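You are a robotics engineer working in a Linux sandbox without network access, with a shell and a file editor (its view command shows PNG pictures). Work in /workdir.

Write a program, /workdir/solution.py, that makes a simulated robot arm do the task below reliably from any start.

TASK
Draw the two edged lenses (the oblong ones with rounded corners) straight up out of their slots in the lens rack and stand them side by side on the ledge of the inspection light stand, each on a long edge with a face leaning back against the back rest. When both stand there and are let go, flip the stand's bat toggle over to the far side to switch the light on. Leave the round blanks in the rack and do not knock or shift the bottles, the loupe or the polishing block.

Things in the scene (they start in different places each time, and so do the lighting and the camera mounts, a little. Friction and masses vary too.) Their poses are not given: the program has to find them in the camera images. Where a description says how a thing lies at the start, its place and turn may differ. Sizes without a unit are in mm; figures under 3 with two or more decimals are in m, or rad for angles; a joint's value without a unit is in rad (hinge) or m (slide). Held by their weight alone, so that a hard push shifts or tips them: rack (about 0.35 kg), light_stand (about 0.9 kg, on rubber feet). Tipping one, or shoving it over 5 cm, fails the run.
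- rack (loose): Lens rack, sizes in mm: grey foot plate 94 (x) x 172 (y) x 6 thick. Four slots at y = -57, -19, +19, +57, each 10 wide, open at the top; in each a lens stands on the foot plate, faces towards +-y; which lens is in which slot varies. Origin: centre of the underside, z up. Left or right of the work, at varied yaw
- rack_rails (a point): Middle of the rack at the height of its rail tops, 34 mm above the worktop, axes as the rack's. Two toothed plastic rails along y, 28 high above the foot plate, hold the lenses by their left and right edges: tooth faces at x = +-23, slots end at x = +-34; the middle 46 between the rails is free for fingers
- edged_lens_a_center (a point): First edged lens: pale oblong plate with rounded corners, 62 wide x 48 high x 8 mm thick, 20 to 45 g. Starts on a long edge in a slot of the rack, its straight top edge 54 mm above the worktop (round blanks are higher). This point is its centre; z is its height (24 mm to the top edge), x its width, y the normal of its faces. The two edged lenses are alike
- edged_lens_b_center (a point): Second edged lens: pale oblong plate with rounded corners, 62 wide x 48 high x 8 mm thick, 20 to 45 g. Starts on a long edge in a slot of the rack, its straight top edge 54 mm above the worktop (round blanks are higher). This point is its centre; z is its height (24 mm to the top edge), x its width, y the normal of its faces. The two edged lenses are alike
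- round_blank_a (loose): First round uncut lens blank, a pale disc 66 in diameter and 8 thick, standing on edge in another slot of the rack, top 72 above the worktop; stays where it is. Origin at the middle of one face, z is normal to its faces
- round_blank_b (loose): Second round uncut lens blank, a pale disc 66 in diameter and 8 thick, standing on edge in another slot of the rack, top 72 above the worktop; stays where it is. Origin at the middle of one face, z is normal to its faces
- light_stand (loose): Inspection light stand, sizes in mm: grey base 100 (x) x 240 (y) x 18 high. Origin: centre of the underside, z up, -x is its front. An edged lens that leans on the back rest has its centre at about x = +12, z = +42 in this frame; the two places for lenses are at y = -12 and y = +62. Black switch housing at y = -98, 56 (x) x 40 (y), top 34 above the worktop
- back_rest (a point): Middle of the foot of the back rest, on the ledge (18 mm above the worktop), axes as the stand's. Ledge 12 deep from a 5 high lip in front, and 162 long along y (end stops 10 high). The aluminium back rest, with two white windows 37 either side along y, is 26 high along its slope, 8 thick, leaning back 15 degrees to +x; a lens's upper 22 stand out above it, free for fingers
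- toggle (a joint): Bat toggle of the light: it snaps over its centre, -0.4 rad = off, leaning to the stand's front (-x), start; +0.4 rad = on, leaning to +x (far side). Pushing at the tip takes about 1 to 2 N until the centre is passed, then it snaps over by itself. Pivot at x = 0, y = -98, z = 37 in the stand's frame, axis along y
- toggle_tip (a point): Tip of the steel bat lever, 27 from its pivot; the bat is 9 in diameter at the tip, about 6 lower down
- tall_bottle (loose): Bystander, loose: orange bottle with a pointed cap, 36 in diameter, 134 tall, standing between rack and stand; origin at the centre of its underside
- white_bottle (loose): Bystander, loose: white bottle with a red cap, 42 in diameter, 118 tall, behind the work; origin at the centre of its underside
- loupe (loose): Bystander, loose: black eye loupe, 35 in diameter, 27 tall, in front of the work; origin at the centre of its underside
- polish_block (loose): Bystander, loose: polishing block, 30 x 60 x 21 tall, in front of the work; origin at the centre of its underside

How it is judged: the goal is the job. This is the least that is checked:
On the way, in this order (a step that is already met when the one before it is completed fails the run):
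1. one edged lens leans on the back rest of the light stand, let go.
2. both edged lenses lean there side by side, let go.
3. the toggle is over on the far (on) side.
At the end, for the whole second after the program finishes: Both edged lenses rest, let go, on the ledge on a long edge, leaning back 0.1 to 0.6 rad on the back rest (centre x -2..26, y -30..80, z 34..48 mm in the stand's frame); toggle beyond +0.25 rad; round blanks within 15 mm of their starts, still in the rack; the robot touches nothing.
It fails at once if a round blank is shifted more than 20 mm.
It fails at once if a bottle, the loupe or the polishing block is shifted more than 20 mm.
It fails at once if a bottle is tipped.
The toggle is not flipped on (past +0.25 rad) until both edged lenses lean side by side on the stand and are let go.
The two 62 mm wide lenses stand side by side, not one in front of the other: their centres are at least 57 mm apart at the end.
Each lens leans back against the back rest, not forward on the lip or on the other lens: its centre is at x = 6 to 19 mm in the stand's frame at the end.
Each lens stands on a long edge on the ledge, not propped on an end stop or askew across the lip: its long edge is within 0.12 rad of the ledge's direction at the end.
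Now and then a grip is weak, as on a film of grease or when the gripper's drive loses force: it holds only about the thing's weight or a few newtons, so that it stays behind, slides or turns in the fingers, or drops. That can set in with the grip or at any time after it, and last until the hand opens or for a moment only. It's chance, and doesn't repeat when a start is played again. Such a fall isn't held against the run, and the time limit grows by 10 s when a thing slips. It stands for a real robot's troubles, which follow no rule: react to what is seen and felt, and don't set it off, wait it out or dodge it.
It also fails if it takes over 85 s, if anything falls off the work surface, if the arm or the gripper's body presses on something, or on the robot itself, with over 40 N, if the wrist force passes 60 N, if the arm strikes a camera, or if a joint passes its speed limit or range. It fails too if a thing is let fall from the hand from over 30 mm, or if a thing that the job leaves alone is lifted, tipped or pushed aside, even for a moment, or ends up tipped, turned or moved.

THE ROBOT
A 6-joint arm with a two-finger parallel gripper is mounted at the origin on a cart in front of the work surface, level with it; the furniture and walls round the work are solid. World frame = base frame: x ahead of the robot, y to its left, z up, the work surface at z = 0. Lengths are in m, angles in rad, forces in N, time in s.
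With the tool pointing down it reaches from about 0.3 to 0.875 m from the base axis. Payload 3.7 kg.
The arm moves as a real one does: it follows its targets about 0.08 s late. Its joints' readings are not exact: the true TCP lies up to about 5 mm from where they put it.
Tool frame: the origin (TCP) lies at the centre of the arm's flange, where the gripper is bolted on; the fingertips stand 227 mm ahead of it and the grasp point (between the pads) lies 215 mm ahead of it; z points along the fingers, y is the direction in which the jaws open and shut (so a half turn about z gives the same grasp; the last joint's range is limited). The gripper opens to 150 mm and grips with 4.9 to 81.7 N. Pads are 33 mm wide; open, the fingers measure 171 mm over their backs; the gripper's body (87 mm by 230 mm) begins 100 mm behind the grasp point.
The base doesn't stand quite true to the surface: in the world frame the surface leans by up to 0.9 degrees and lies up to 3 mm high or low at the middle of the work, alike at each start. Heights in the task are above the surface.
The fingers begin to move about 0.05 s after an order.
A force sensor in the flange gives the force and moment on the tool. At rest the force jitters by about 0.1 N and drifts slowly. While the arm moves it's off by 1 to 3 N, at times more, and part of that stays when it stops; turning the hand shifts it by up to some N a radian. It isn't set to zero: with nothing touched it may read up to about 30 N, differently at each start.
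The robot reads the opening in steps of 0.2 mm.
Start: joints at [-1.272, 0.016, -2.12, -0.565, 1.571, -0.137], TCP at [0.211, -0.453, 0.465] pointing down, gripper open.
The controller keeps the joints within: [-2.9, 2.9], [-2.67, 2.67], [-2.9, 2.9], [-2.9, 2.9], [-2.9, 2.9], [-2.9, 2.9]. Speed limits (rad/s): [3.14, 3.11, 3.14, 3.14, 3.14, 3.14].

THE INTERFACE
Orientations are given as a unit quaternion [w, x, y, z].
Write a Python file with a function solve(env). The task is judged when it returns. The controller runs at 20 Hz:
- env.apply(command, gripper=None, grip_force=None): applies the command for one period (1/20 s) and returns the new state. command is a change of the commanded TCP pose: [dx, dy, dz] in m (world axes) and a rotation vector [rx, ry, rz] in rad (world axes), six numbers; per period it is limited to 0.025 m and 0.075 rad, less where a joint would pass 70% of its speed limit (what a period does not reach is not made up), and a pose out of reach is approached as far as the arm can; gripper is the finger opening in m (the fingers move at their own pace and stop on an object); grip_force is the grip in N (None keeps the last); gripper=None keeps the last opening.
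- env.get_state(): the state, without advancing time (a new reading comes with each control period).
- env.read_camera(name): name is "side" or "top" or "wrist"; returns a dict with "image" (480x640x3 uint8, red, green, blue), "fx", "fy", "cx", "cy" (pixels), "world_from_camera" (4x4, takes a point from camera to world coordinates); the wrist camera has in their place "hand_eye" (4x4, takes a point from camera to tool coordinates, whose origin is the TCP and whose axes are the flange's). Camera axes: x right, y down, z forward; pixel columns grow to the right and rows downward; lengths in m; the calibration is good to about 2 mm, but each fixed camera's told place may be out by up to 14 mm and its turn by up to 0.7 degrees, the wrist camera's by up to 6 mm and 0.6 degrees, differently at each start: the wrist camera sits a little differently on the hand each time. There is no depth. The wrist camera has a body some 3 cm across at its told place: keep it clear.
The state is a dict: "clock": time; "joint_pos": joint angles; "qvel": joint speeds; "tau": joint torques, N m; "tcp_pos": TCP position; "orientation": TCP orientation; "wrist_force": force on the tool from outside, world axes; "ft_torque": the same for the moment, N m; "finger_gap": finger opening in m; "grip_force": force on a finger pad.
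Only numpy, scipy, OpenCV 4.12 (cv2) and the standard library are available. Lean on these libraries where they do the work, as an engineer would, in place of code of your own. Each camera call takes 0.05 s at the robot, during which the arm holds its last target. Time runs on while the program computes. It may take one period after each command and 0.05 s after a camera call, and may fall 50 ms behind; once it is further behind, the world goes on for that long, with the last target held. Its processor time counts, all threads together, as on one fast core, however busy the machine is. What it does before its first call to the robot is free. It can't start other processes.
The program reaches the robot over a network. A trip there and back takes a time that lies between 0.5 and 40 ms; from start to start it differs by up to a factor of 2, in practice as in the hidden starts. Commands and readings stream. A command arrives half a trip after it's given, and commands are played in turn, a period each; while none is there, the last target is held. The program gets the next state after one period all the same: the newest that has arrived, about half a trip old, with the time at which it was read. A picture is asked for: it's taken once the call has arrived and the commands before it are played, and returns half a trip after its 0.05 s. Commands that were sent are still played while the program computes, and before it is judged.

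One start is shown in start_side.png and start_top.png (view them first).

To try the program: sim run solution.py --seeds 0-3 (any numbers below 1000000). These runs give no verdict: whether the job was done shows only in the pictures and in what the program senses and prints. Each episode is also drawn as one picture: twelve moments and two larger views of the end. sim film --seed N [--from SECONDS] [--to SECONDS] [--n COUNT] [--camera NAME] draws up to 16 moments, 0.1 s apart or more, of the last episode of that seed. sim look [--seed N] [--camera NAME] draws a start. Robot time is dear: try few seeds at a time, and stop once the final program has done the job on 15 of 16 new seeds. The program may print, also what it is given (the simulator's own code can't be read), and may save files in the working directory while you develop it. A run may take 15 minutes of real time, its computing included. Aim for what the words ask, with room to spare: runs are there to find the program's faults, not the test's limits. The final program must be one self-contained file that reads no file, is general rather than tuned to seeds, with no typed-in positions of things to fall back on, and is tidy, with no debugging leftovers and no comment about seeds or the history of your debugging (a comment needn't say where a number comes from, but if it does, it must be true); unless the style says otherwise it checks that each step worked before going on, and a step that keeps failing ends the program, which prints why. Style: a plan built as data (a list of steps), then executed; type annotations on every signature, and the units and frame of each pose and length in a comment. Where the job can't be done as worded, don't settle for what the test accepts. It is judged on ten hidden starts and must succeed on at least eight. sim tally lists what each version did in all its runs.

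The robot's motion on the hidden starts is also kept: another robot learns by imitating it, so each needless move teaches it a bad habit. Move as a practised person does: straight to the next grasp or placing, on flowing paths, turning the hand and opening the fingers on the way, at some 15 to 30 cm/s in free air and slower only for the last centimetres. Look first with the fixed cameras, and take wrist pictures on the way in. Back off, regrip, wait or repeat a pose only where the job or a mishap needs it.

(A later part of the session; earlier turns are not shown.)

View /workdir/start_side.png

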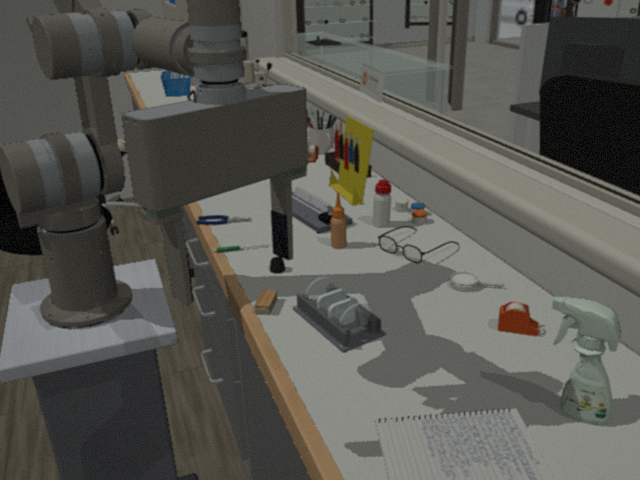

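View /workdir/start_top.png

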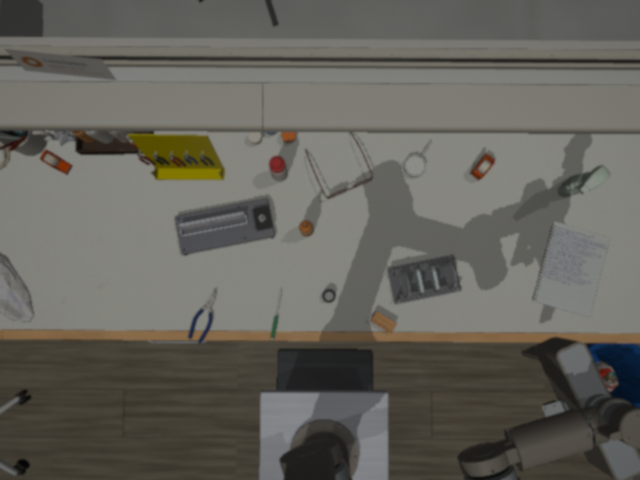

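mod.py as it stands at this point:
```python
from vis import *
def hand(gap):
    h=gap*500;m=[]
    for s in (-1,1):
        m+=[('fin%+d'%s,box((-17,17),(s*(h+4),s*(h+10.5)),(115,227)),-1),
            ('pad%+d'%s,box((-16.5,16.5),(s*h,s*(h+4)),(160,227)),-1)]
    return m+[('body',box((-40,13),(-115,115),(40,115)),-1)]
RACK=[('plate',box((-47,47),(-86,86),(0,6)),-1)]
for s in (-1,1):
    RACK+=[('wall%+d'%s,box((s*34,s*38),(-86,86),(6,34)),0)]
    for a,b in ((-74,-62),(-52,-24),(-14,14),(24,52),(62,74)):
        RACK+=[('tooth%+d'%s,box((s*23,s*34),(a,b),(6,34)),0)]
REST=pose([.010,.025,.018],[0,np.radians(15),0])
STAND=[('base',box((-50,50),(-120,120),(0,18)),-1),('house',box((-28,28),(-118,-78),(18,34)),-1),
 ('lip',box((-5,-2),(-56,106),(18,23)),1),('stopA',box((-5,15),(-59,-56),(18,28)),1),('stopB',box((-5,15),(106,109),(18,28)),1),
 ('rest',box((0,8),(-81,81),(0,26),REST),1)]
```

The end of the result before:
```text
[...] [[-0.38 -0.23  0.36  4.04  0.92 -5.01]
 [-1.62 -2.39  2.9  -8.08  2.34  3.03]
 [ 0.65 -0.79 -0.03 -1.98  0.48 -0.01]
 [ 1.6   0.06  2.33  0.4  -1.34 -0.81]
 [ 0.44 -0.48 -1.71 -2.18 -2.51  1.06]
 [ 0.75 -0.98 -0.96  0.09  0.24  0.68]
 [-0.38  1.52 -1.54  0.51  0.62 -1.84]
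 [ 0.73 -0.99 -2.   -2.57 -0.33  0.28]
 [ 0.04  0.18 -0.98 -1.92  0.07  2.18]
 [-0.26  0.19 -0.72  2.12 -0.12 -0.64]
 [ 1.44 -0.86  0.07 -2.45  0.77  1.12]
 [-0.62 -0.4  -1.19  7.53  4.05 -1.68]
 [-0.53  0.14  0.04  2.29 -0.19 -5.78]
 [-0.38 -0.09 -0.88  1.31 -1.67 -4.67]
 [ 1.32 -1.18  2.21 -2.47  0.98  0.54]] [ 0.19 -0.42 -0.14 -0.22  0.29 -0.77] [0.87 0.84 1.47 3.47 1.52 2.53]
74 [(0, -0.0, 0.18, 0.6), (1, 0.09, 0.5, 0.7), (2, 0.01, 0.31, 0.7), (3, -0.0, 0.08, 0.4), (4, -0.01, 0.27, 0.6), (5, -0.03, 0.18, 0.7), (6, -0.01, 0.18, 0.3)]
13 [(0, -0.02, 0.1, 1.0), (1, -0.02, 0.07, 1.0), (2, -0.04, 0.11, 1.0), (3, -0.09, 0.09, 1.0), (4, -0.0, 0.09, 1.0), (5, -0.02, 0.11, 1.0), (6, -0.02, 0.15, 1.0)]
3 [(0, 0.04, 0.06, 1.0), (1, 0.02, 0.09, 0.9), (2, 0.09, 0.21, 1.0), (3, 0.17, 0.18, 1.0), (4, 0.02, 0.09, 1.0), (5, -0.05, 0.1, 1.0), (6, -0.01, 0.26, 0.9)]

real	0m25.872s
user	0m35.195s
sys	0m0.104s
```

```bash
cd /workdir; cat >> mod.py <<'E'
def hand_lines(gap):
    h=gap*500;out=[]
    for s in (-1,1):
        l=[((12.36,h+10.13,225),(12.36,h+12.47,125),(0,1,0),30),((12.36,h+4.5,228.1),(12.36,h+9,228.1),(1,0,0),4),((9,h,225.3),(-14,h,225.3),(0,-1,0),12),
           ((-18,h,222),(-18,h,172),(0,-1,0),20),((11.76,h+2.7,222),(11.76,h+2.7,166),(0,1,0),12),((9,h+2.7,162.3),(-12,h+2.7,162.3),(0,1,0),8),((12.7,1,115),(12.7,max(h-25,2),115),(1,0,0),12)]
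        for k,(a,b,o,n) in enumerate(l):
            f=np.array([1,s,1]);P=np.linspace(a,b,n)*f/1000;eye=np.array([.07,0,.02])
            N=np.cross(P[-1]-P[0],P[0]-eye);N*=np.sign(N@(o*f))/np.linalg.norm(N)
            out.append((P,np.tile(N,(n,1))))
    return [np.concatenate(a) for a in zip(*out)]
def hand_occ(gap):
    h=gap*500
    return [box((-20,14),(s*(h-1.5),s*(h+13)),(115,230)) for s in (-1,1)]+[box((-40,18),(-115,115),(40,115))]
def hand_eye(shots):
    c=shots[0]['cam'];K=Kof(c);T0=inv(c['hand_eye']);T=T0.copy();W=np.diag(1/np.array([.003]*3+[.006]*3)**2)
    G=[gray(s['cam']) for s in shots];LL=[hand_lines(s['b']['finger_gap']) for s in shots]
    P=np.vstack([l[0] for l in LL])
    for r in (12,8,4,2.5,2):
        q,n,w=[np.concatenate(a) for a in zip(*[measure(g,K,T,p,N,-np.ones(len(p)),r) for g,(p,N) in zip(G,LL)])]
        for it in range(3):
            e=((q-proj(K,mv(T,P)))*n).sum(1);J=jac(K,T,P,n);ww=w/(1+(e/(r/4))**2)
            d=np.linalg.solve(J.T@(J*ww[:,None])+W,J.T@(ww*e)-W@tw(inv(T0)@T));T=T@pose(d[:3],d[3:])
    return inv(T)
E
cat > t4.py <<'E'
from mod import *
import pickle,collections
np.set_printoptions(precision=2,suppress=True,linewidth=170)
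ims=[];ims2=[];st=collections.defaultdict(list)
for n in (475,537):
    D=pickle.load(open(f'data/p1_{n}.pkl','rb'));S=D['shots']
    for k in ([1],[1,2],[1,2,3,7]): HE=hand_eye([S[i] for i in k]);print('HE',tw(HE@inv(S[0]['cam']['hand_eye']))*1000, mv(inv(HE),np.array([0,0,.227]))*1000)
    for name,model,c0,idx in (('rack',RACK,D['rk'],(1,2,3,4,5)),('stand',STAND,D['st'],(7,6,8,9,10,11))):
        W=pose([c0[1],c0[2],0],[0,0,c0[3]])
        for i in idx:
            s=S[i];c=s['cam'];K=Kof(c);g=gray(c);occ=[inv(HE)@o for o in hand_occ(s['b']['finger_gap'])]
            C=tcp(s['b'])@HE;T=inv(C)@W
            T=search(g,K,T,model,occ,45 if i==idx[0] else 15)
            T,info=fit(g,K,T,model,occ,[.01,.01,.005,.01,.01,.05])
            Wn=C@T
            print(n,s['tag'],tw(Wn)*1000,(info['w']>0).sum(),((info['w']>0)&(abs(info['e'])<.7)).sum(),len(info['w']))
            if s['tag']!='mv':
                W=Wn
                for l,e,w in zip(info['L'],info['e'],info['w']):
                    st[l].append(e if w>0 else np.nan)
            if i in (1,3): ims.append(draw(c['image'],K,T,info,(190,170,490,400),3))
            if i==8 or (i==9 and n==537): ims2.append(draw(c['image'],K,T,info,(220,0,420,400),3))
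cv2.imwrite('m1.png',np.vstack([np.hstack(ims[:2]),np.hstack(ims[2:])]));cv2.imwrite('m2.png',np.hstack(ims2))
for l in sorted(st):
    v=np.array(st[l])
    if np.isfinite(v).sum()>10: print(l,len(v),np.isfinite(v).sum(),np.nanpercentile(v,[25,50,75]))
E
python3 t4.py
```

View /workdir/m1.png

View /workdir/m2.png

```text
HE [-0.42  0.18  0.45  3.85  1.15 -5.06] [  1.81  23.92 216.6 ]
HE [-0.38  0.19  0.43  3.92  0.89 -5.05] [  1.81  23.9  216.62]
HE [-0.39  0.19  0.42  3.9   0.98 -4.98] [  1.81  23.9  216.63]
475 rack_hi [ 489.69  122.21    3.45    7.32   15.84 -779.77] 558 395 610
475 rack_mid [ 489.85  122.72   -0.07   14.77   18.19 -782.88] 419 243 452
475 rack_lo [ 490.02  123.15   -2.22   14.43   16.67 -786.48] 409 222 439
475 mv [ 490.89  123.16    7.07   15.96   13.55 -785.04] 426 231 464
475 rack_up [ 489.66  123.08   -1.81   22.7    14.57 -785.93] 450 298 475
475 stand_hi [ 465.18 -156.53   -7.29    9.25  -18.7  -348.14] 322 242 382
475 mv [ 462.82 -162.72   -8.07   14.91  -22.34 -373.97] 393 267 442
475 stand_mid [ 465.08 -156.8    -8.02   13.94  -15.13 -345.13] 341 282 395
475 stand_tilt [ 464.33 -158.2    -6.66   28.92  -30.44 -350.93] 315 187 472
475 mv [ 463.03 -166.73   -5.66   31.32  -50.44 -356.3 ] 289 185 320
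475 toggle [ 465.94 -155.59   -6.03   22.16  -17.72 -347.94] 173 148 173
HE [-1.64 -2.51  3.02 -7.04  2.26  3.32] [  2.03  23.52 213.9 ]
HE [-1.66 -2.74  3.04 -8.03  2.36  2.85] [  2.05  23.52 213.88]
HE [-1.67 -2.72  3.06 -7.83  2.37  2.88] [  2.07  23.52 213.86]
537 rack_hi [ 498.86  110.53    0.53   15.47    6.47 -646.23] 537 359 610
537 rack_mid [ 498.77  110.4    -2.88   15.2     5.16 -645.71] 391 234 459
537 rack_lo [ 498.94  110.23   -3.16   16.17    5.32 -646.18] 374 212 441
537 mv [ 499.77  110.36    5.46   18.31    2.55 -645.92] 383 231 456
537 rack_up [ 498.64  110.48   -2.08   15.25    3.26 -646.93] 393 245 462
537 stand_hi [ 532.4  -240.23   -7.64   17.96  -16.48  190.45] 345 288 359
537 mv [ 532.1  -247.28   -8.2    23.14  -23.32  176.32] 405 319 423
537 stand_mid [ 532.38 -240.7    -7.22   23.3   -20.51  193.87] 328 266 358
537 stand_tilt [ 532.04 -242.06   -6.91   38.91  -25.47  189.14] 349 243 441
537 mv [ 534.72 -249.29   -7.39   28.53  -37.57  188.  ] 312 258 317
537 toggle [ 532.17 -239.14   -6.29   28.9   -18.75  191.79] 166 144 167
base:x|y+z+ 34 34 [0.01 0.14 0.24]
base:x|y-z+ 93 68 [-0.39 -0.12  0.12]
base:x|y-z- 64 64 [0.05 0.15 0.33]
base:y|z+x+ 287 287 [-0.03  0.09  0.38]
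base:y|z+x- 460 447 [-0.37 -0.09  0.06]
base:y|z-x+ 154 125 [-0.05  0.03  0.22]
house:x|y+z- 102 102 [-0.42 -0.11  0.06]
house:x|y-z+ 102 68 [-0.36 -0.23 -0.1 ]
house:x|y-z- 34 34 [-0.33 -0.22 -0.17]
house:y|z+x+ 70 70 [-0.06  0.01  0.15]
house:y|z+x- 96 80 [-0.5  -0.27 -0.14]
house:z|x-y+ 24 23 [-1.7  -1.02 -0.88]
lip:y|z+x- 252 252 [0.31 0.71 1.02]
lip:y|z-x+ 256 249 [-1.27 -0.8  -0.39]
plate:x|y+z+ 184 184 [-0.49 -0.33 -0.14]
plate:x|y-z+ 184 173 [-0.8  -0.42 -0.15]
plate:y|z+x- 112 112 [0.07 0.16 0.24]
plate:y|z-x+ 448 448 [-0.16 -0.06  0.03]
rest:y|z+x+ 190 184 [-0.13  0.06  0.39]
rest:y|z-x- 266 72 [-0.87 -0.57 -0.19]
rest:z|x+y- 28 28 [0.09 0.27 0.36]
stopA:x|y+z+ 20 20 [-0.87 -0.66 -0.46]
stopA:x|y-z- 20 20 [-0.41 -0.32 -0.23]
tooth+1:x|y+z+ 46 44 [-0.51  0.04  0.58]
tooth+1:x|y+z- 28 22 [-0.83  0.1   0.79]
tooth+1:x|y-z+ 48 48 [-0.28  0.09  0.3 ]
tooth+1:x|y-z- 26 24 [-1.09 -0.05  0.44]
tooth+1:y|z+x- 224 224 [-0.36 -0.06  0.45]
tooth+1:z|x-y+ 136 82 [-0.93 -0.28  0.37]
tooth+1:z|x-y- 128 125 [-0.67 -0.15  0.13]
tooth-1:x|y+z+ 36 36 [-1.13 -0.73 -0.23]
tooth-1:x|y+z- 20 17 [-0.75  0.36  1.25]
tooth-1:x|y-z+ 36 33 [-1.07 -0.73 -0.45]
tooth-1:x|y-z- 22 18 [-1.17 -0.53 -0.37]
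tooth-1:y|z+x- 132 132 [-0.22  0.11  0.68]
tooth-1:y|z-x+ 142 132 [-0.57 -0.06  0.27]
tooth-1:z|x+y+ 144 144 [-1.12 -0.64  0.06]
tooth-1:z|x+y- 152 147 [-0.8  -0.31  0.03]
tooth-1:z|x-y+ 86 60 [-1.16 -0.31  0.69]
tooth-1:z|x-y- 82 72 [-0.87 -0.04  0.64]
wall+1:y|z+x- 448 357 [-0.4  -0.05  0.45]
wall+1:y|z-x+ 448 448 [0.83 1.02 1.26]
wall+1:z|x+y+ 64 12 [-0.53  0.86  1.41]
wall+1:z|x+y- 64 53 [-1.67 -1.39 -1.21]
wall-1:y|z+x- 292 291 [0.22 0.73 1.09]
wall-1:y|z-x+ 72 58 [-0.83 -0.18  0.46]
wall-1:z|x+y- 64 13 [-1.53 -0.14  1.88]
```

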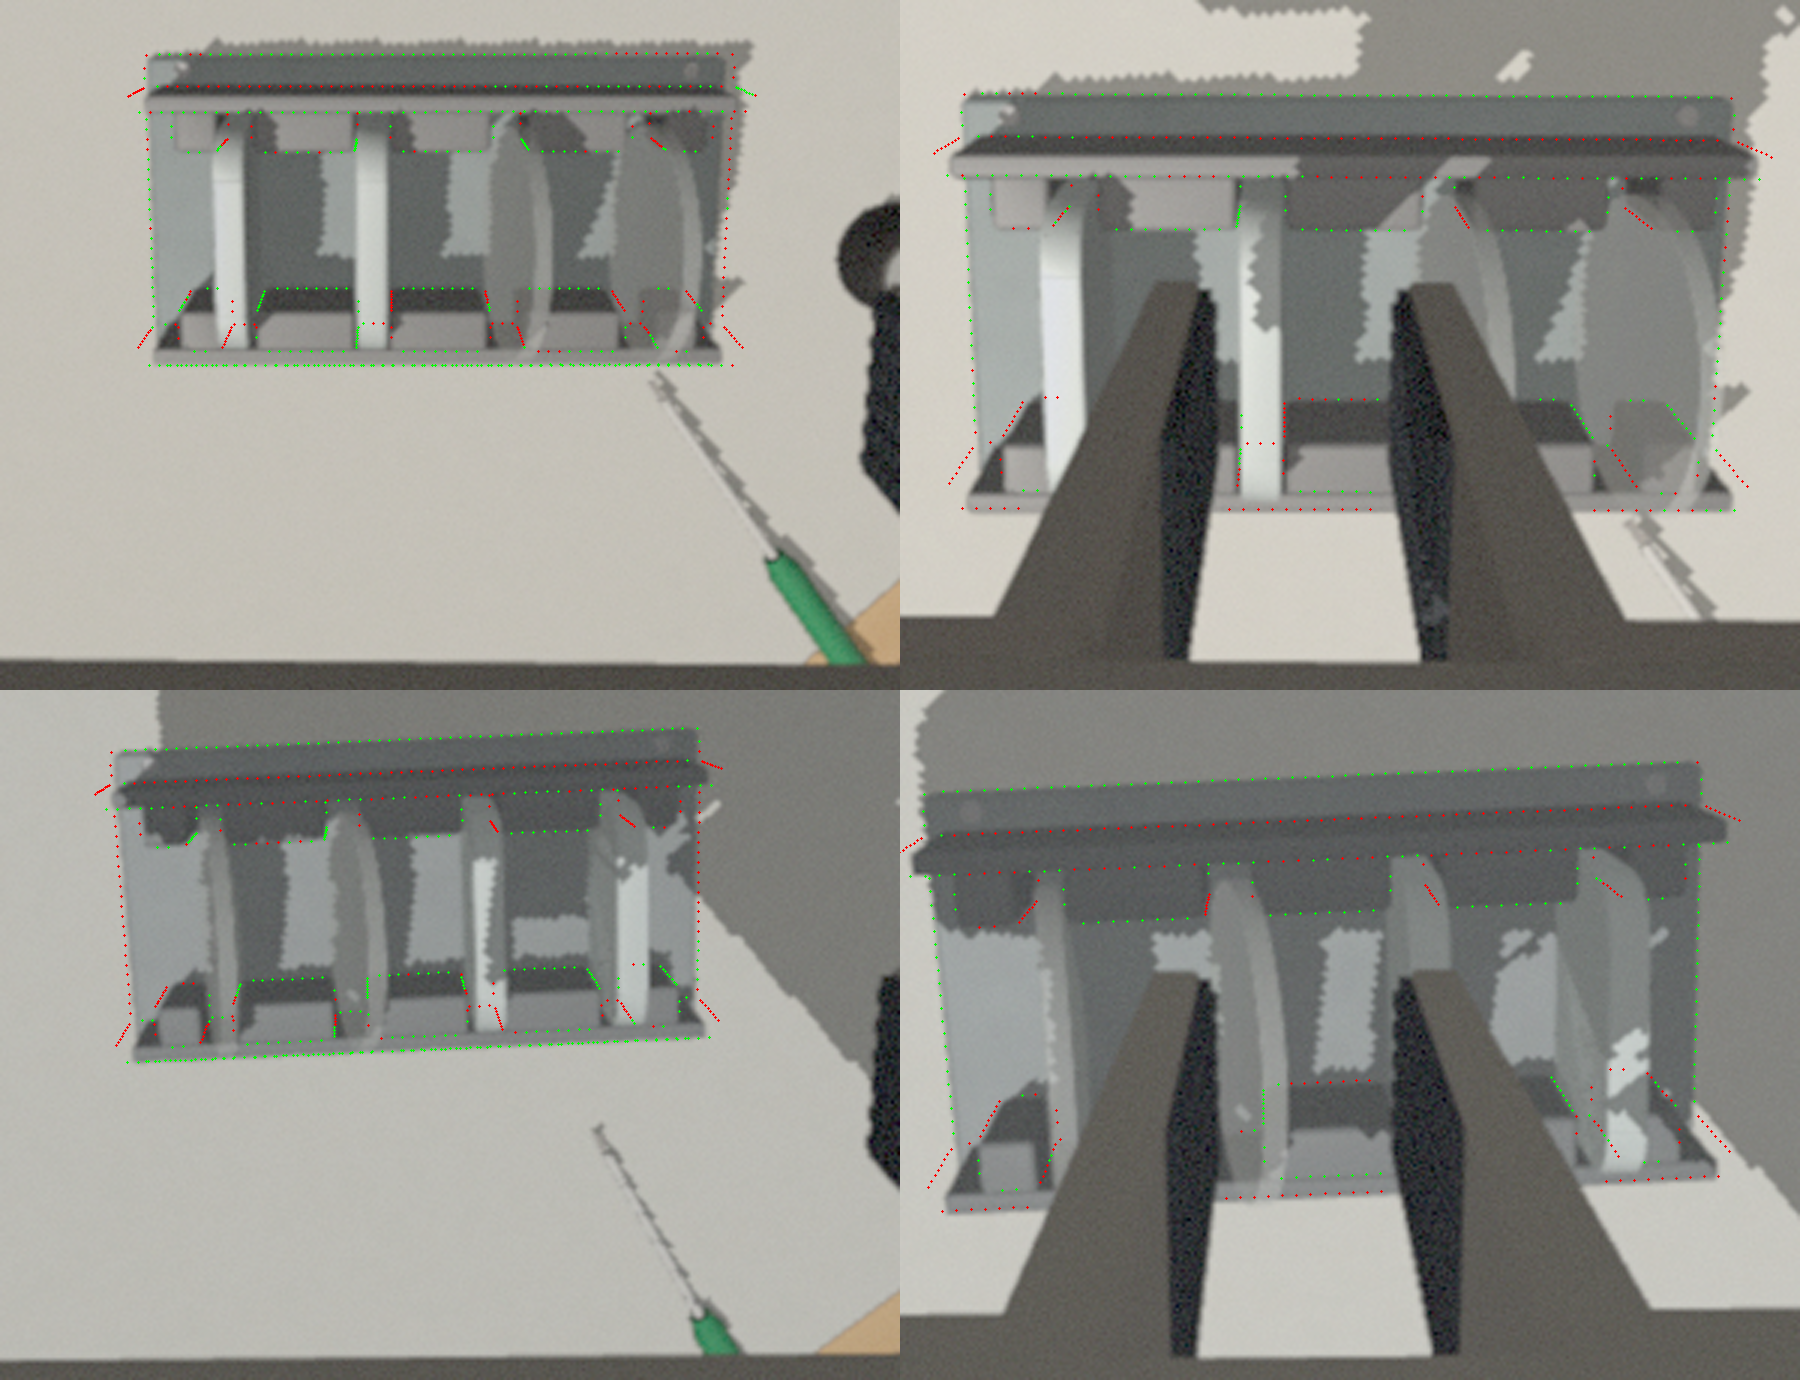

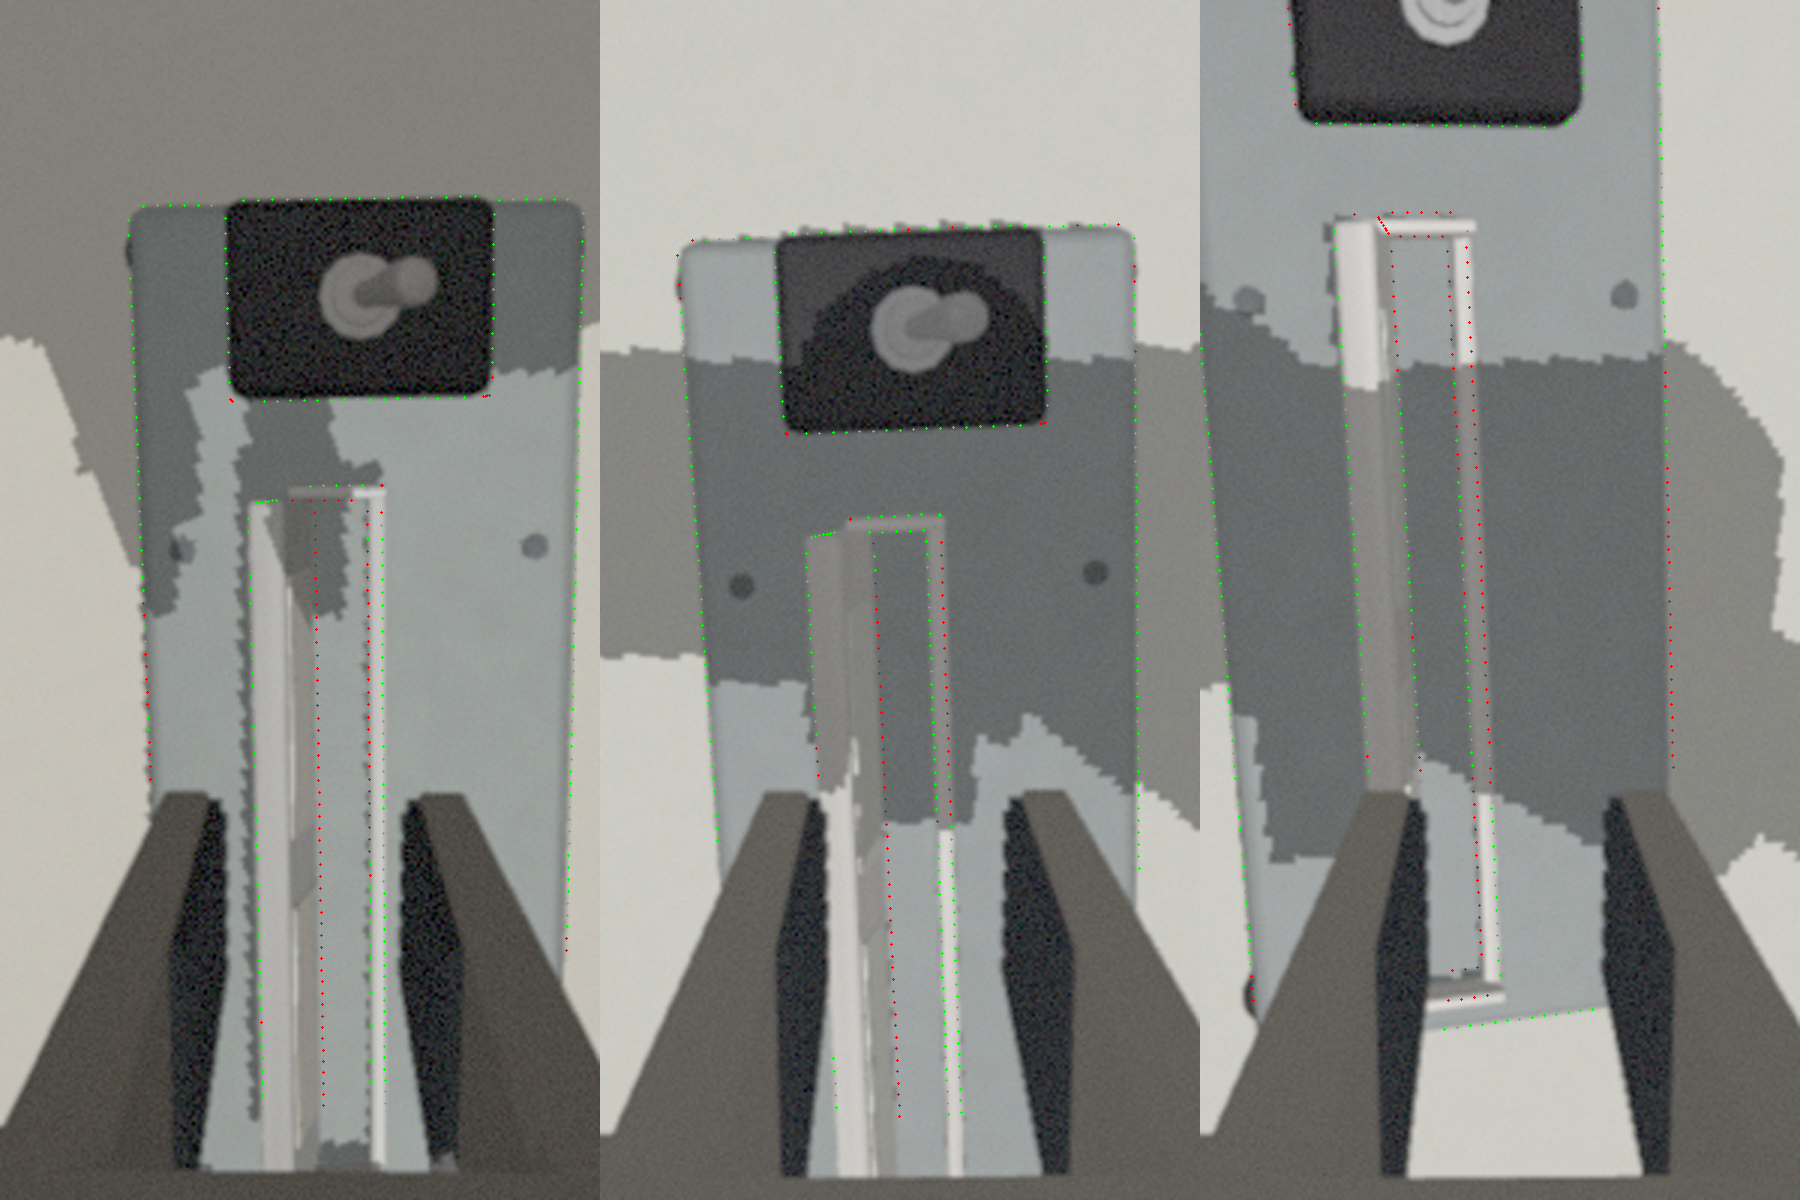

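```bash
cd /workdir; cat > t5.py <<'E'
from mod import *
import pickle,collections
from scipy.optimize import least_squares
np.set_printoptions(precision=2,suppress=True,linewidth=170)
par=dict(px=47,py=86,pz=6,wx=39,wy=80,wz=34,tz=34,ty=74,tx=23,tg=5,wi=34,bx=50,by=120,bz=18,b0=0,hx=28,hy0=-118,hy1=-78,hz=34,l0=-5.5,l1=-2.5,foot=9.6,sy=-59,sw=3,sx=15,rt=8,k1=0,df=0)
def models(p):
    R=[('plate',box((-p['px'],p['px']),(-p['py'],p['py']),(0,p['pz'])),-1)];g=p['tg']
    for s in (-1,1):
        R+=[('wall%+d'%s,box((s*p['wi'],s*p['wx']),(-p['wy'],p['wy']),(6,p['wz'])),0)]
        for a,b in ((-p['ty'],-57-g),(-57+g,-19-g),(-19+g,19-g),(19+g,57-g),(57+g,p['ty'])):
            R+=[('tooth%+d'%s,box((s*p['tx'],s*34),(a,b),(6,p['tz'])),0)]
    for y in (-57,-19,19,57): R+=[('lens',box((-31,31),(y-5,y+5),(6,60)),None)]
    F=pose([p['foot']/1000,.025,.018],[0,np.radians(15),0])
    S=[('base',box((-p['bx'],p['bx']),(-p['by'],p['by']),(p['b0'],p['bz'])),-1),('house',box((-p['hx'],p['hx']),(p['hy0'],p['hy1']),(18,p['hz'])),-1),
     ('lip',box((p['l0'],p['l1']),(-56,106),(18,23)),1),('stopA',box((p['l0'],p['sx']),(p['sy'],p['sy']+p['sw']),(18,28)),1),('stopB',box((p['l0'],p['sx']),(50-p['sy']-p['sw'],50-p['sy']),(18,28)),1),
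     ('rest',box((0,p['rt']),(-81,81),(0,26),F),1)]
    return R,S
keys=list(par);x0=np.array([par[k] for k in keys],float);G=len(keys)
V=[];Ws=[]
for n in (475,537):
    D=pickle.load(open(f'data/p1_{n}.pkl','rb'));S=D['shots'];HE=hand_eye([S[i] for i in (1,2,3,7)])
    for m,c0,idx in ((0,D['rk'],(1,2,3,5,4)),(1,D['st'],(7,8,9,11,6,10))):
        W=pose([c0[1],c0[2],0],[0,0,c0[3]]);model=models(par)[m]
        for i in idx:
            s=S[i];c=s['cam'];K=Kof(c);g=gray(c);occ=[inv(HE)@o for o in hand_occ(s['b']['finger_gap'])]
            C=tcp(s['b'])@HE;T=search(g,K,inv(C)@W,model,occ,45 if i==idx[0] else 20)
            T,info=fit(g,K,T,model,occ,[.01,.01,.005,.01,.01,.05])
            if s['tag']!='mv': W=C@T
            V.append(dict(g=g,occ=occ,C=C,m=m,k=len(Ws),T=T,s=s,HE=HE,n=n))
        Ws.append(W)
St=[v for v in V if v['s']['tag']!='mv']
def cam(x,Pc):
    p=dict(zip(keys,x));u=Pc[:,:2]/Pc[:,2:];u=u*(1+p['k1']/1000*(u**2).sum(1,keepdims=True))
    return u*K[0,0]*(1+p['df']/1000)+K[:2,2]
x=np.r_[x0,np.zeros(6*len(Ws)+6*len(St))]
def Tof(x,j):
    v=St[j];a=x[G+6*v['k']:][:6]/1000;b=x[G+6*len(Ws)+6*j:][:6]/1000
    return inv(v['C'])@Ws[v['k']]@pose(a[:3]+b[:3],a[3:]+b[3:])
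for r in (4,3,2,2):
    M=[];mm=models(dict(zip(keys,x)))
    for j,v in enumerate(St):
        T=Tof(x,j);model=[(f'{i}/{a}',b,c) for i,(a,b,c) in enumerate(mm[v['m']])]
        P,N,S,L=contour(model,T,[inv(T)@o for o in v['occ']]);q,n,w=measure(v['g'],K,T,P,N,S,r)
        w=w*np.array([':z|' not in l for l in L])
        bi=np.array([int(l.split('/')[0]) for l in L]);B=np.array([b for a,b,c in model])
        U=np.einsum('nij,nj->ni',inv(B)[bi],np.c_[P,np.ones(len(P))]);M.append((bi,U,q,n,w,L))
    def res(x,raw=False):
        BB=[np.array([b for a,b,c in m]) for m in models(dict(zip(keys,x)))];R=[]
        for j,(bi,U,q,n,w,L) in enumerate(M):
            P=np.einsum('nij,nj->ni',BB[St[j]['m']][bi],U)[:,:3]
            R.append(((q-cam(x,mv(Tof(x,j),P)))*n).sum(1)*np.sqrt(w))
        if raw: return R
        pr=(x[:G]-x0)/3;pr[-2:]*=30
        return np.concatenate(R+[pr,(x[G+6*len(Ws):].reshape(-1,6)/[.3,.3,.3,.6,.6,.6]).ravel()])
    x=least_squares(res,x,loss='soft_l1',f_scale=.25,max_nfev=8).x
print(dict(zip(keys,x[:G].round(2).tolist())))
print(x[G+6*len(Ws):].reshape(-1,6))
st=collections.defaultdict(list)
for e,m in zip(res(x,True),M):
    for l,a in zip(m[5],e):
        if a: st[l.split('/')[1]].append(a)
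for l in sorted(st): print(l,len(st[l]),np.percentile(st[l],[25,50,75]))
for k,W in enumerate(Ws):
    a=x[G+6*k:][:6]/1000;W=W@pose(a[:3],a[3:]);print('W',W[:3,3]*1000,W[:3,2]*1000)
    for v in V:
        if v['k']==k:
            model=models(dict(zip(keys,x)))[v['m']]
            T,info=fit(v['g'],K,v['T'],model,v['occ'],[.01,.01,.005,.01,.01,.05]);s=v['s']
            print('  ',s['tag'],tw(inv(W)@v['C']@T)*1000, '' if s['tag']!='mv' else (tw(inv(W)@tcp(s['a'])@v['HE']@T)*1000))
E
time python3 t5.py; python3 -c "
import pickle,numpy as np
np.set_printoptions(precision=2,suppress=True,linewidth=170)
D=pickle.load(open('data/p1_475.pkl','rb'))
for s,p,R in D['log'][55:150]: print(round(s['clock'],3),p*1000,(np.array(s['tcp_pos'])-p)*1000,round(s['finger_gap']*1000,1),s['wrist_force'])
"
```

```text
{'px': 48.56, 'py': 86.33, 'pz': 6.71, 'wx': 38.07, 'wy': 80.06, 'wz': 33.77, 'tz': 34.57, 'ty': 74.32, 'tx': 24.82, 'tg': 4.73, 'wi': 35.85, 'bx': 49.78, 'by': 119.53, 'bz': 14.34, 'b0': 2.13, 'hx': 27.63, 'hy0': -117.25, 'hy1': -78.0, 'hz': 31.56, 'l0': -5.65, 'l1': -2.81, 'foot': 10.56, 'sy': -58.65, 'sw': 1.86, 'sx': 15.0, 'rt': 6.57, 'k1': -0.0, 'df': -0.0}
[[-0.11 -0.06  0.06  0.   -0.01  0.01]
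 [ 0.03  0.04  0.06 -0.    0.03  0.03]
 [ 0.08  0.1  -0.04 -0.01 -0.04 -0.18]
 [-0.02 -0.06 -0.08  0.01  0.02  0.08]
 [-0.26  0.25  0.15 -0.02 -0.04  0.05]
 [ 0.06 -0.05 -0.2   0.02 -0.04  0.02]
 [-0.04 -0.51 -0.22  0.02  0.06 -1.84]
 [ 0.09  0.05  0.48 -0.02  0.02  0.1 ]
 [-0.16  0.02 -0.17 -0.    0.   -0.01]
 [ 0.09  0.02  0.04 -0.02  0.   -0.02]
 [ 0.33  0.    0.3   0.01  0.01  0.06]
 [-0.11 -0.05 -0.05  0.01 -0.02 -0.02]
 [ 0.01  0.43  0.01 -0.   -0.04  0.07]
 [ 0.08 -0.03 -0.   -0.02 -0.04 -0.07]
 [-0.34 -0.11 -0.62  0.04  0.11 -0.1 ]
 [ 0.01  0.02  0.25 -0.02 -0.02  0.09]]
base:x|y+z+ 33 [-0.12 -0.02  0.08]
base:x|y-z+ 68 [-0.17  0.01  0.27]
base:x|y-z- 64 [-0.06 -0.02  0.09]
base:y|z+x+ 286 [-0.07  0.03  0.25]
base:y|z+x- 439 [-0.11 -0.03  0.16]
base:y|z-x+ 128 [-0.28 -0.11  0.03]
house:x|y+z+ 7 [-0.61 -0.36 -0.24]
house:x|y+z- 102 [-0.09 -0.02  0.18]
house:x|y-z+ 66 [-0.1  -0.04  0.19]
house:x|y-z- 34 [-0.1  -0.06 -0.02]
house:y|z+x+ 70 [-0.07 -0.01  0.15]
house:y|z+x- 82 [-0.07  0.02  0.1 ]
house:y|z-x+ 10 [-0.55 -0.52 -0.3 ]
lip:y|z+x- 248 [-0.18 -0.05  0.25]
lip:y|z-x+ 251 [-0.53 -0.02  0.46]
plate:x|y+z+ 234 [-0.14 -0.01  0.12]
plate:x|y-z+ 215 [-0.13  0.01  0.16]
plate:y|z-x+ 448 [-0.08 -0.    0.08]
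rest:x|y-z+ 2 [-0.77 -0.71 -0.65]
rest:y|z+x+ 179 [-0.21 -0.06  0.19]
rest:y|z-x- 130 [-1.53  0.06  0.45]
stopA:x|y+z+ 20 [0.13 0.35 0.48]
stopA:x|y+z- 10 [-1.52 -1.35 -1.2 ]
stopA:x|y-z+ 10 [-0.64 -0.56 -0.37]
stopA:x|y-z- 20 [0.06 0.21 0.38]
stopB:x|y+z+ 14 [-0.31  0.02  0.09]
stopB:x|y-z- 9 [-0.16 -0.09  0.66]
tooth+1:x|y+z+ 44 [-0.22  0.15  0.4 ]
tooth+1:x|y-z+ 48 [-0.11  0.15  0.41]
tooth+1:y|z+x- 215 [-0.24 -0.04  0.36]
tooth-1:x|y+z+ 36 [-0.53 -0.12  0.47]
tooth-1:x|y-z+ 36 [-0.56 -0.39 -0.08]
tooth-1:y|z+x- 122 [-0.14 -0.03  0.18]
wall+1:y|z+x- 321 [-0.28  0.01  0.41]
wall-1:y|z+x- 216 [-0.15 -0.03  0.19]
W [488.52 124.5   -4.84] [  0.96 -11.24 999.94]
   rack_hi [ 0.02 -0.1  -0.6   0.42 -5.53  0.4 ] 
   rack_mid [-0.07  0.04  0.16 -1.19  6.94  1.55] 
   rack_lo [ 0.03  0.14 -0.03 -1.21  3.55 -0.1 ] 
   rack_up [-0.12 -0.04 -0.57 -5.85  3.97  1.38] 
   mv [ 0.56  0.89  9.8  -0.55 10.92  2.32] [-0.1  -0.14 -2.59 -3.04 12.96  2.25]
W [ 465.29 -157.02   -2.16] [ -8.31 -15.72 999.84]
   stand_hi [-0.19  0.23  0.39 -2.2  -3.54  0.39] 
   stand_mid [ 0.09 -0.04 -0.27  0.7  -1.6  -0.03] 
   stand_tilt [-0.12 -0.62 -0.51  8.33  1.01 -3.61] 
   toggle [ 0.06  0.07  0.82  2.38 -2.24  1.22] 
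   mv [ -0.17  -6.28   0.09   9.22  -4.95 -27.49] [-0.86  2.65  0.22  9.43 -4.93  9.82]
   mv [  1.17 -10.33   1.38  19.75 -23.54  -5.86] [ 0.07  4.44  1.58 20.43 -5.43 -5.31]
W [497.22 111.49  -5.69] [ -9.72  -8.71 999.91]
   rack_hi [  0.15   0.06  -0.71  -1.42 -12.85  -0.84] 
   rack_mid [ 0.04  0.02  0.13  0.64  3.18 -0.13] 
   rack_lo [ 0.33 -0.03  0.43  1.64  3.5   0.13] 
   rack_up [-0.14 -0.04 -0.44  1.43 -1.91 -1.06] 
   mv [ 0.95  0.73  8.83  3.62  2.16 -0.16] [ 0.   -0.23 -3.56  1.51  4.58 -0.21]
W [ 532.47 -240.91   -2.43] [ -6.61 -15.92 999.85]
   stand_hi [ 0.05  0.4  -0.08  2.07 -4.07  0.41] 
   stand_mid [ 0.13 -0.12 -0.11  1.53 -2.87 -0.25] 
   stand_tilt [-0.41 -0.22 -0.86  7.12  3.26 -1.31] 
   toggle [-0.05  0.09  0.77  5.45 -6.04  1.92] 
   mv [ -1.68  -6.31  -0.65   6.6   -0.89 -14.05] [ 0.38  4.16 -0.62  6.64 -0.79  7.97]
   mv [  0.48  -9.12  -0.45   3.39 -12.34  -0.83] [-0.58  4.54 -0.41  4.21  4.86 -0.36]
3.383 [504.72 112.03 417.61] [-5.59 -8.56  1.86] 149.9 [ 0.37 -1.36 -6.  ]
3.433 [506.35 115.17 417.35] [-4.49 -7.07  1.66] 149.9 [-0.15 -1.06 -6.18]
3.483 [507.54 117.46 417.16] [-3.4  -5.51  1.46] 149.9 [-0.14 -1.3  -5.8 ]
3.533 [508.26 118.85 417.04] [-2.34 -3.86  1.25] 149.9 [ 0.72 -1.42 -5.91]
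3.583 [508.51 119.32 417.  ] [-1.28 -2.13  1.07] 149.9 [ 0.33 -1.29 -5.4 ]
3.633 [508.51 119.32 417.  ] [-0.48 -0.8   0.93] 149.9 [ 0.33 -1.19 -5.7 ]
3.683 [508.51 119.32 417.  ] [-0.14 -0.28  0.87] 149.9 [-0.06 -1.81 -5.68]
3.733 [508.51 119.32 417.  ] [-0.09 -0.24  0.87] 149.9 [-0.12 -1.8  -5.67]
3.783 [508.51 119.32 417.  ] [-0.09 -0.24  0.87] 149.9 [-0.2  -1.62 -5.8 ]
3.833 [508.51 119.32 417.  ] [-0.09 -0.24  0.87] 149.9 [-0.15 -1.62 -5.75]
3.883 [508.51 119.32 417.  ] [-0.09 -0.24  0.87] 149.9 [-0.19 -1.67 -5.6 ]
3.933 [508.51 119.32 417.  ] [-0.09 -0.24  0.87] 149.9 [-0.14 -1.67 -5.82]
4.067 [508.51 119.32 416.27] [-0.05 -0.23  1.66] 149.9 [ 0.25 -1.85 -5.71]
4.117 [508.51 119.32 414.23] [-0.03 -0.23  3.64] 148.7 [-0.12 -1.9  -5.36]
4.167 [508.51 119.32 411.1 ] [ 0.15 -0.21  6.34] 142.8 [-0.83 -1.79 -5.42]
4.217 [508.51 119.32 407.09] [ 0.36 -0.19  9.12] 135.1 [-0.01 -1.07 -4.83]
4.267 [508.51 119.32 402.42] [ 0.41 -0.19 10.98] 126.6 [ 0.93 -1.33 -5.25]
4.317 [508.51 119.32 397.32] [ 0.33 -0.2  11.78] 117.9 [ 0.54 -1.1  -5.3 ]
4.367 [508.51 119.32 392.  ] [ 0.2  -0.21 11.9 ] 109.0 [-0.11 -1.31 -5.44]
4.417 [508.51 119.32 386.68] [ 0.13 -0.22 11.7 ] 100.2 [-0.34 -1.34 -5.53]
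4.467 [508.51 119.32 381.58] [ 0.1  -0.22 11.23] 91.3 [-0.16 -0.55 -5.82]
4.517 [508.51 119.32 376.91] [ 0.09 -0.22 10.39] 82.5 [-0.76 -0.95 -4.77]
4.567 [508.51 119.32 372.9 ] [ 0.08 -0.22  9.11] 73.6 [ 0.69 -0.71 -5.78]
4.617 [508.51 119.32 369.77] [ 0.06 -0.22  7.35] 64.8 [ 0.48 -1.6  -5.64]
4.667 [508.51 119.32 367.73] [ 0.03 -0.23  5.15] 55.9 [ 0.21 -1.23 -5.92]
4.717 [508.51 119.32 367.  ] [ 0.02 -0.23  2.57] 47.1 [ 0.82 -1.59 -5.87]
4.767 [508.51 119.32 367.  ] [ 0.01 -0.23  0.44] 38.2 [ 0.5  -0.95 -6.86]
4.817 [508.51 119.32 367.  ] [ 0.04 -0.23 -0.36] 31.7 [ 0.65 -1.02 -6.64]
4.867 [508.51 119.32 367.  ] [ 0.1  -0.22 -0.17] 29.2 [ 0.79 -1.2  -5.71]
4.917 [508.51 119.32 367.  ] [ 0.12 -0.22 -0.06] 28.5 [ 0.67 -1.37 -5.92]
4.967 [508.51 119.32 367.  ] [ 0.12 -0.22 -0.03] 28.1 [ 0.62 -1.36 -6.03]
5.017 [508.51 119.32 367.  ] [ 0.1  -0.22  0.09] 28.0 [ 0.45 -0.85 -6.35]
5.067 [508.51 119.32 367.  ] [ 0.08 -0.22  0.25] 28.0 [ 0.21 -1.39 -6.24]
5.2 [508.51 119.32 366.27] [ 0.03 -0.22  1.27] 28.0 [ 0.43 -1.03 -6.28]
5.25 [508.51 119.32 364.23] [ 0.07 -0.22  3.47] 28.0 [ 0.26 -1.2  -6.28]
5.3 [508.51 119.32 361.1 ] [ 0.19 -0.21  6.87] 28.0 [-0.02 -0.9  -5.8 ]
5.35 [508.51 119.32 357.09] [ 0.29 -0.2   9.93] 28.0 [-0.38 -1.04 -4.81]
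5.4 [508.51 119.32 352.42] [ 0.29 -0.2  11.8 ] 28.0 [-0.28 -0.68 -4.72]
5.45 [508.51 119.32 347.32] [ 0.21 -0.21 12.53] 28.0 [-0.13 -1.4  -5.8 ]
5.5 [508.51 119.32 342.  ] [ 0.1  -0.22 12.58] 28.0 [-0.93 -1.42 -5.71]
5.55 [508.51 119.32 336.68] [ 0.04 -0.23 12.35] 28.0 [-0.49 -1.42 -5.6 ]
5.6 [508.51 119.32 331.58] [ 0.02 -0.23 11.85] 28.0 [ 0.   -0.71 -5.84]
5.65 [508.51 119.32 326.91] [ 0.01 -0.23 10.99] 28.0 [-0.04 -0.89 -6.16]
5.7 [508.51 119.32 322.9 ] [-0.01 -0.23  9.69] 28.0 [ 0.48 -1.4  -5.41]
5.75 [508.51 119.32 319.77] [-0.03 -0.23  7.93] 28.0 [-0.01 -1.76 -6.21]
5.8 [508.51 119.32 317.73] [-0.06 -0.24  5.7 ] 28.0 [-0.05 -1.28 -6.02]
5.85 [508.51 119.32 317.  ] [-0.08 -0.24  3.06] 28.0 [-0.3  -1.72 -6.14]
5.9 [508.51 119.32 317.  ] [-0.08 -0.24  0.84] 28.0 [-0.41 -1.01 -6.28]
5.95 [508.51 119.32 317.  ] [-0.05 -0.23 -0.07] 28.0 [-0.55 -0.82 -6.4 ]
6.0 [508.51 119.32 317.  ] [ 0.02 -0.22  0.07] 28.0 [-0.09 -0.85 -5.47]
6.05 [508.51 119.32 317.  ] [ 0.04 -0.22  0.16] 28.0 [-0.51 -0.8  -5.6 ]
6.1 [508.51 119.32 317.  ] [ 0.03 -0.21  0.18] 28.0 [-0.23 -0.7  -5.91]
6.15 [508.51 119.32 317.  ] [ 0.01 -0.17  0.29] 28.0 [-0.21 -0.64 -5.84]
6.2 [508.51 119.32 317.  ] [-0.   -0.14  0.41] 28.0 [ 0.16 -0.79 -5.91]
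6.325 [508.51 119.32 317.9 ] [-0.02 -0.12 -0.29] 28.0 [ 0.25 -1.25 -5.93]
6.375 [508.51 119.32 320.44] [-0.05 -0.12 -2.57] 26.7 [ 0.1  -0.97 -6.37]
6.425 [508.51 119.32 324.38] [-0.16 -0.13 -5.77] 20.9 [ 0.2  -1.24 -6.61]
6.475 [508.51 119.32 329.5 ] [-0.29 -0.15 -9.14] 13.5 [-0.52 -1.07 -7.32]
6.525 [508.51 119.32 335.55] [ -0.3   -0.15 -11.67] 9.9 [-0.11 -1.95 -7.69]
6.575 [508.51 119.32 342.31] [ -0.22  -0.14 -13.2 ] 8.7 [ 0.3  -1.42 -7.82]
6.625 [508.51 119.32 349.54] [ -0.13  -0.13 -14.1 ] 8.3 [-0.35 -1.62 -6.63]
6.675 [508.51 119.32 357.  ] [ -0.09  -0.13 -14.54] 8.1 [-0.06 -1.52 -7.39]
6.808 [508.51 119.32 364.46] [ 0.22 -0.09 -4.25] 8.0 [ 1.51 -1.16 -3.41]
6.858 [508.51 119.32 371.69] [ 0.08 -0.11 -9.83] 8.0 [ 0.59 -0.86 -6.27]
6.908 [508.51 119.32 378.45] [ -0.32  -0.15 -14.2 ] 8.0 [-0.98 -0.98 -8.11]
6.958 [508.51 119.32 384.5 ] [ -0.4   -0.16 -14.58] 8.0 [-0.27 -0.95 -6.93]
7.008 [508.51 119.32 389.62] [ -0.22  -0.14 -12.29] 8.0 [ 0.29 -1.68 -5.81]
7.058 [508.51 119.32 393.56] [-0.05 -0.12 -9.07] 8.0 [ 0.19 -1.28 -6.04]
7.108 [508.51 119.32 396.1 ] [ 0.02 -0.12 -5.66] 8.0 [ 0.09 -1.11 -5.19]
7.158 [508.51 119.32 397.  ] [ 0.02 -0.12 -2.13] 8.0 [ 0.17 -1.1  -5.08]
7.208 [508.51 119.32 397.  ] [ 0.   -0.12  0.61] 8.0 [-0.66 -0.93 -5.07]
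7.258 [508.51 119.32 397.  ] [-0.01 -0.12  1.63] 8.0 [-0.77 -1.25 -5.6 ]
7.308 [508.51 119.32 397.  ] [-0.08 -0.13  1.38] 8.0 [-0.8  -1.22 -6.44]
7.358 [508.51 119.32 397.  ] [-0.11 -0.13  1.25] 8.0 [-0.74 -0.86 -6.36]
7.408 [508.51 119.32 397.  ] [-0.09 -0.13  1.14] 8.0 [-0.68 -0.74 -6.05]
7.458 [508.51 119.32 397.  ] [-0.07 -0.12  1.  ] 8.0 [-0.52 -0.69 -6.28]
7.508 [508.51 119.32 397.  ] [-0.04 -0.12  0.87] 8.0 [-0.5  -0.91 -6.6 ]
7.642 [508.47 118.99 397.  ] [0.03 0.22 0.7 ] 8.0 [-0.43 -0.99 -6.34]
7.692 [508.35 118.01 397.  ] [0.14 1.2  0.69] 8.0 [-0.85 -1.03 -6.1 ]
7.742 [508.16 116.41 397.  ] [0.35 2.73 0.69] 8.0 [-0.59 -0.77 -6.25]
7.792 [507.9  114.21 397.  ] [0.63 4.28 0.49] 8.0 [-0.56 -0.1  -6.32]
7.842 [507.58 111.44 397.  ] [0.84 5.57 0.05] 8.0 [-0.66 -1.31 -6.64]
7.892 [507.18 108.14 397.  ] [ 0.94  6.64 -0.3 ] 8.0 [-0.06 -1.41 -6.18]
7.942 [506.73 104.32 397.  ] [ 0.99  7.56 -0.47] 8.0 [-0.31 -1.19 -5.98]
7.992 [506.22 100.01 397.  ] [ 1.05  8.4  -0.37] 8.0 [-0.43 -0.58 -5.88]
8.042 [505.66  95.24 397.  ] [ 1.15  9.18 -0.11] 8.0 [ 0.16  0.18 -6.06]
8.092 [505.04  90.05 397.  ] [1.25 9.94 0.15] 8.0 [-0.37 -0.62 -4.92]
8.142 [504.38  84.44 397.  ] [ 1.34 10.66  0.34] 8.0 [-0.32 -0.88 -5.86]
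8.192 [503.67  78.46 397.  ] [ 1.42 11.36  0.47] 8.0 [ 0.62 -1.1  -6.14]
8.242 [502.92  72.13 397.  ] [ 1.49 12.03  0.55] 8.0 [-0.41 -0.52 -6.41]
8.292 [502.13  65.47 397.  ] [ 1.56 12.67  0.61] 8.0 [-0.3  -0.42 -6.39]
8.342 [501.3   58.52 397.  ] [ 1.63 13.26  0.65] 8.0 [-0.28 -0.95 -5.86]
8.392 [500.45  51.29 397.  ] [ 1.7  13.81  0.68] 8.0 [ 0.66 -1.17 -6.52]
8.442 [499.56  43.82 397.  ] [ 1.76 14.32  0.7 ] 8.0 [ 1.18 -1.76 -6.46]
8.492 [498.65  36.14 397.  ] [ 1.81 14.78  0.72] 8.0 [ 0.58 -2.44 -6.77]

real	0m9.494s
user	0m24.875s
sys	0m0.214s
```

```bash
cd /workdir; sed -i 's/box((s\*34,s\*38),(-86,86),(6,34))/box((s*34,s*38),(-80,80),(6,34))/' mod.py
(sed '/^if __name__/,$d' coarse.py; cat vis.py; sed 1d mod.py; cat <<'E'
import pickle,time
def down(yaw): return Ro.from_euler('z',yaw)*Ro.from_euler('x',np.pi)
def solve(env):
    s=env.get_state(); p=np.array(s['tcp_pos']); R=Ro.from_quat(s['orientation'],scalar_first=True)
    top=env.read_camera('top'); side=env.read_camera('side')
    st,rk=both(top); print(st,rk)
    D={'top':top,'side':side,'st':st,'rk':rk,'shots':[],'log':[],'touch':[]}
    def shot(tag):
        a=env.get_state(); c=env.read_camera('wrist'); b=env.get_state()
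        D['shots'].append(dict(tag=tag,a=a,b=b,cam=c,p=p.copy(),R=R.as_matrix(),i=len(D['log'])))
    def step(d,g=None):
        s=env.apply(d,gripper=g); D['log'].append((s,p.copy(),R.as_matrix()));return s
    def go(tip,R1,T,g=None,tag=None):
        nonlocal p,R
        p1=np.array(tip)-R1.apply([0,0,.227]); p0=p.copy();R0=R;rv=(R1*R0.inv()).as_rotvec();n=int(T*20)
        for i in range(1,n+1):
            u=i/n;u=u*u*(3-2*u)
            pn=p0+u*(p1-p0);Rn=Ro.from_rotvec(rv*u)*R0
            d=np.r_[pn-p,(Rn*R.inv()).as_rotvec()];p,R=pn,Rn
            step(d,g)
        for i in range(5): step(np.zeros(6))
        if tag: shot(tag)
    def loc(W,model,HE):
        s=D['shots'][-1];c=s['cam'];K=Kof(c);g=gray(c);occ=[inv(HE)@o for o in hand_occ(s['b']['finger_gap'])]
        C=tcp(s['b'])@HE;T=search(g,K,inv(C)@W,model,occ,45)
        return C@fit(g,K,T,model,occ,[.01,.01,.005,.01,.01,.05])[0]
    def touch():
        nonlocal p
        f0=env.get_state()['wrist_force'][2];rec=[]
        for i in range(70):
            p=p+[0,0,-.0004];s=step([0,0,-.0004,0,0,0]);rec.append((p[2],s['tcp_pos'][2],s['wrist_force'][2]-f0))
            if rec[-1][2]>3: break
        for i in range(5): s=step(np.zeros(6));rec.append((p[2],s['tcp_pos'][2],s['wrist_force'][2]-f0))
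        D['touch'].append((tcp(s),rec));print(np.round(np.array(rec[-12:])*[1000,1000,1]-[227,227,0],2))
    go([rk[1],rk[2],.19],down(rk[3]),2.6,None,'rack')
    HE=hand_eye(D['shots']);W=loc(pose([rk[1],rk[2],0],[0,0,rk[3]]),RACK,HE)
    at=lambda *v: mv(W,np.array(v)/1000)
    go(at(-80,70,180),down(rk[3]),.8,.1,'rack')
    go(at(-80,-70,180),down(rk[3]),.9,.1,'rack')
    go(at(40,0,170),down(rk[3]),.9,.1,'rack')
    go(at(-20,0,170),down(rk[3]+.8),.9,.028,'rack')
    go(at(0,19,90),down(rk[3]),.9,.028,'rack')
    go(at(36,0,85),down(rk[3]),.5,0,'rack')
    go(at(36,0,45),down(rk[3]),.6,0);touch()
    go(at(36,0,180),down(rk[3]),.8,0)
    y=st[3]-np.pi/2
    go([st[1],st[2],.18],down(y),2.3,.1,'stand')
    W=loc(pose([st[1],st[2],0],[0,0,st[3]]),STAND,HE)
    go(at(-80,40,170),down(y),.7,.1,'stand')
    go(at(70,40,170),down(y),.9,.1,'stand')
    go(at(0,40,170),down(y+np.pi/2),1.7,.028,'stand')
    go(at(0,0,170),down(y+np.pi),1.7,.028,'stand')
    go(at(22,62,100),Ro.from_rotvec(W[:3,1]*.21)*down(y+np.pi),.9,.008,'stand')
    go(at(22,-12,100),Ro.from_rotvec(W[:3,1]*.21)*down(y+np.pi),.7,.008,'stand')
    go(at(-28,20,30),down(y+np.pi),1,0);touch()
    go(at(-28,20,90),down(y+np.pi),.6,0,'stand')
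    pickle.dump(D,open('/workdir/data/p2_%d.pkl'%(abs(st[1]*1000)),'wb'))
E
) > probe2.py; time sim run probe2.py --seeds 3; ls data
```

```text
seed 3: ran (30.09 s, 0.35 s of it while the program computed)
  peaks (forces smoothed over 0.04 s; joint_speed as a share of its limit): {'wrist_N': 16.9, 'joint_speed': 0.58}
  printed:
    [ 0.44184801  0.52161932  0.27650249 -0.26179939] [ 0.29071432  0.59239006 -0.24628234  0.10471976]
    [[32.71 34.27  0.51]
     [32.31 33.87  0.32]
     [31.91 33.46  0.23]
     [31.51 33.06  0.39]
     [31.11 32.65  0.06]
     [30.71 32.25  0.16]
     [30.31 31.98  6.27]
     [30.31 31.99  6.8 ]
     [30.31 31.98  7.98]
     [30.31 31.99  7.67]
     [30.31 31.99  7.6 ]
     [30.31 31.99  7.33]]
    [[20.32 21.89 -0.38]
     [19.92 21.48  0.05]
     [19.52 21.08 -0.32]
     [19.12 20.67 -0.49]
     [18.72 20.27 -0.68]
     [18.32 19.86 -0.79]
     [17.92 19.53  3.99]
     [17.92 19.4  14.29]
     [17.92 19.4  13.94]
     [17.92 19.41 12.8 ]
     [17.92 19.41 12.89]
     [17.92 19.41 12.68]]
seed 3 drawn, picture: /workdir/pics/film_5_3.png
1 run
p1_475.pkl
p1_537.pkl
p2_521.pkl
s0_0_8560.pkl
s0_1_90402.pkl

real	0m52.762s
user	0m0.033s
sys	0m0.008s
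```

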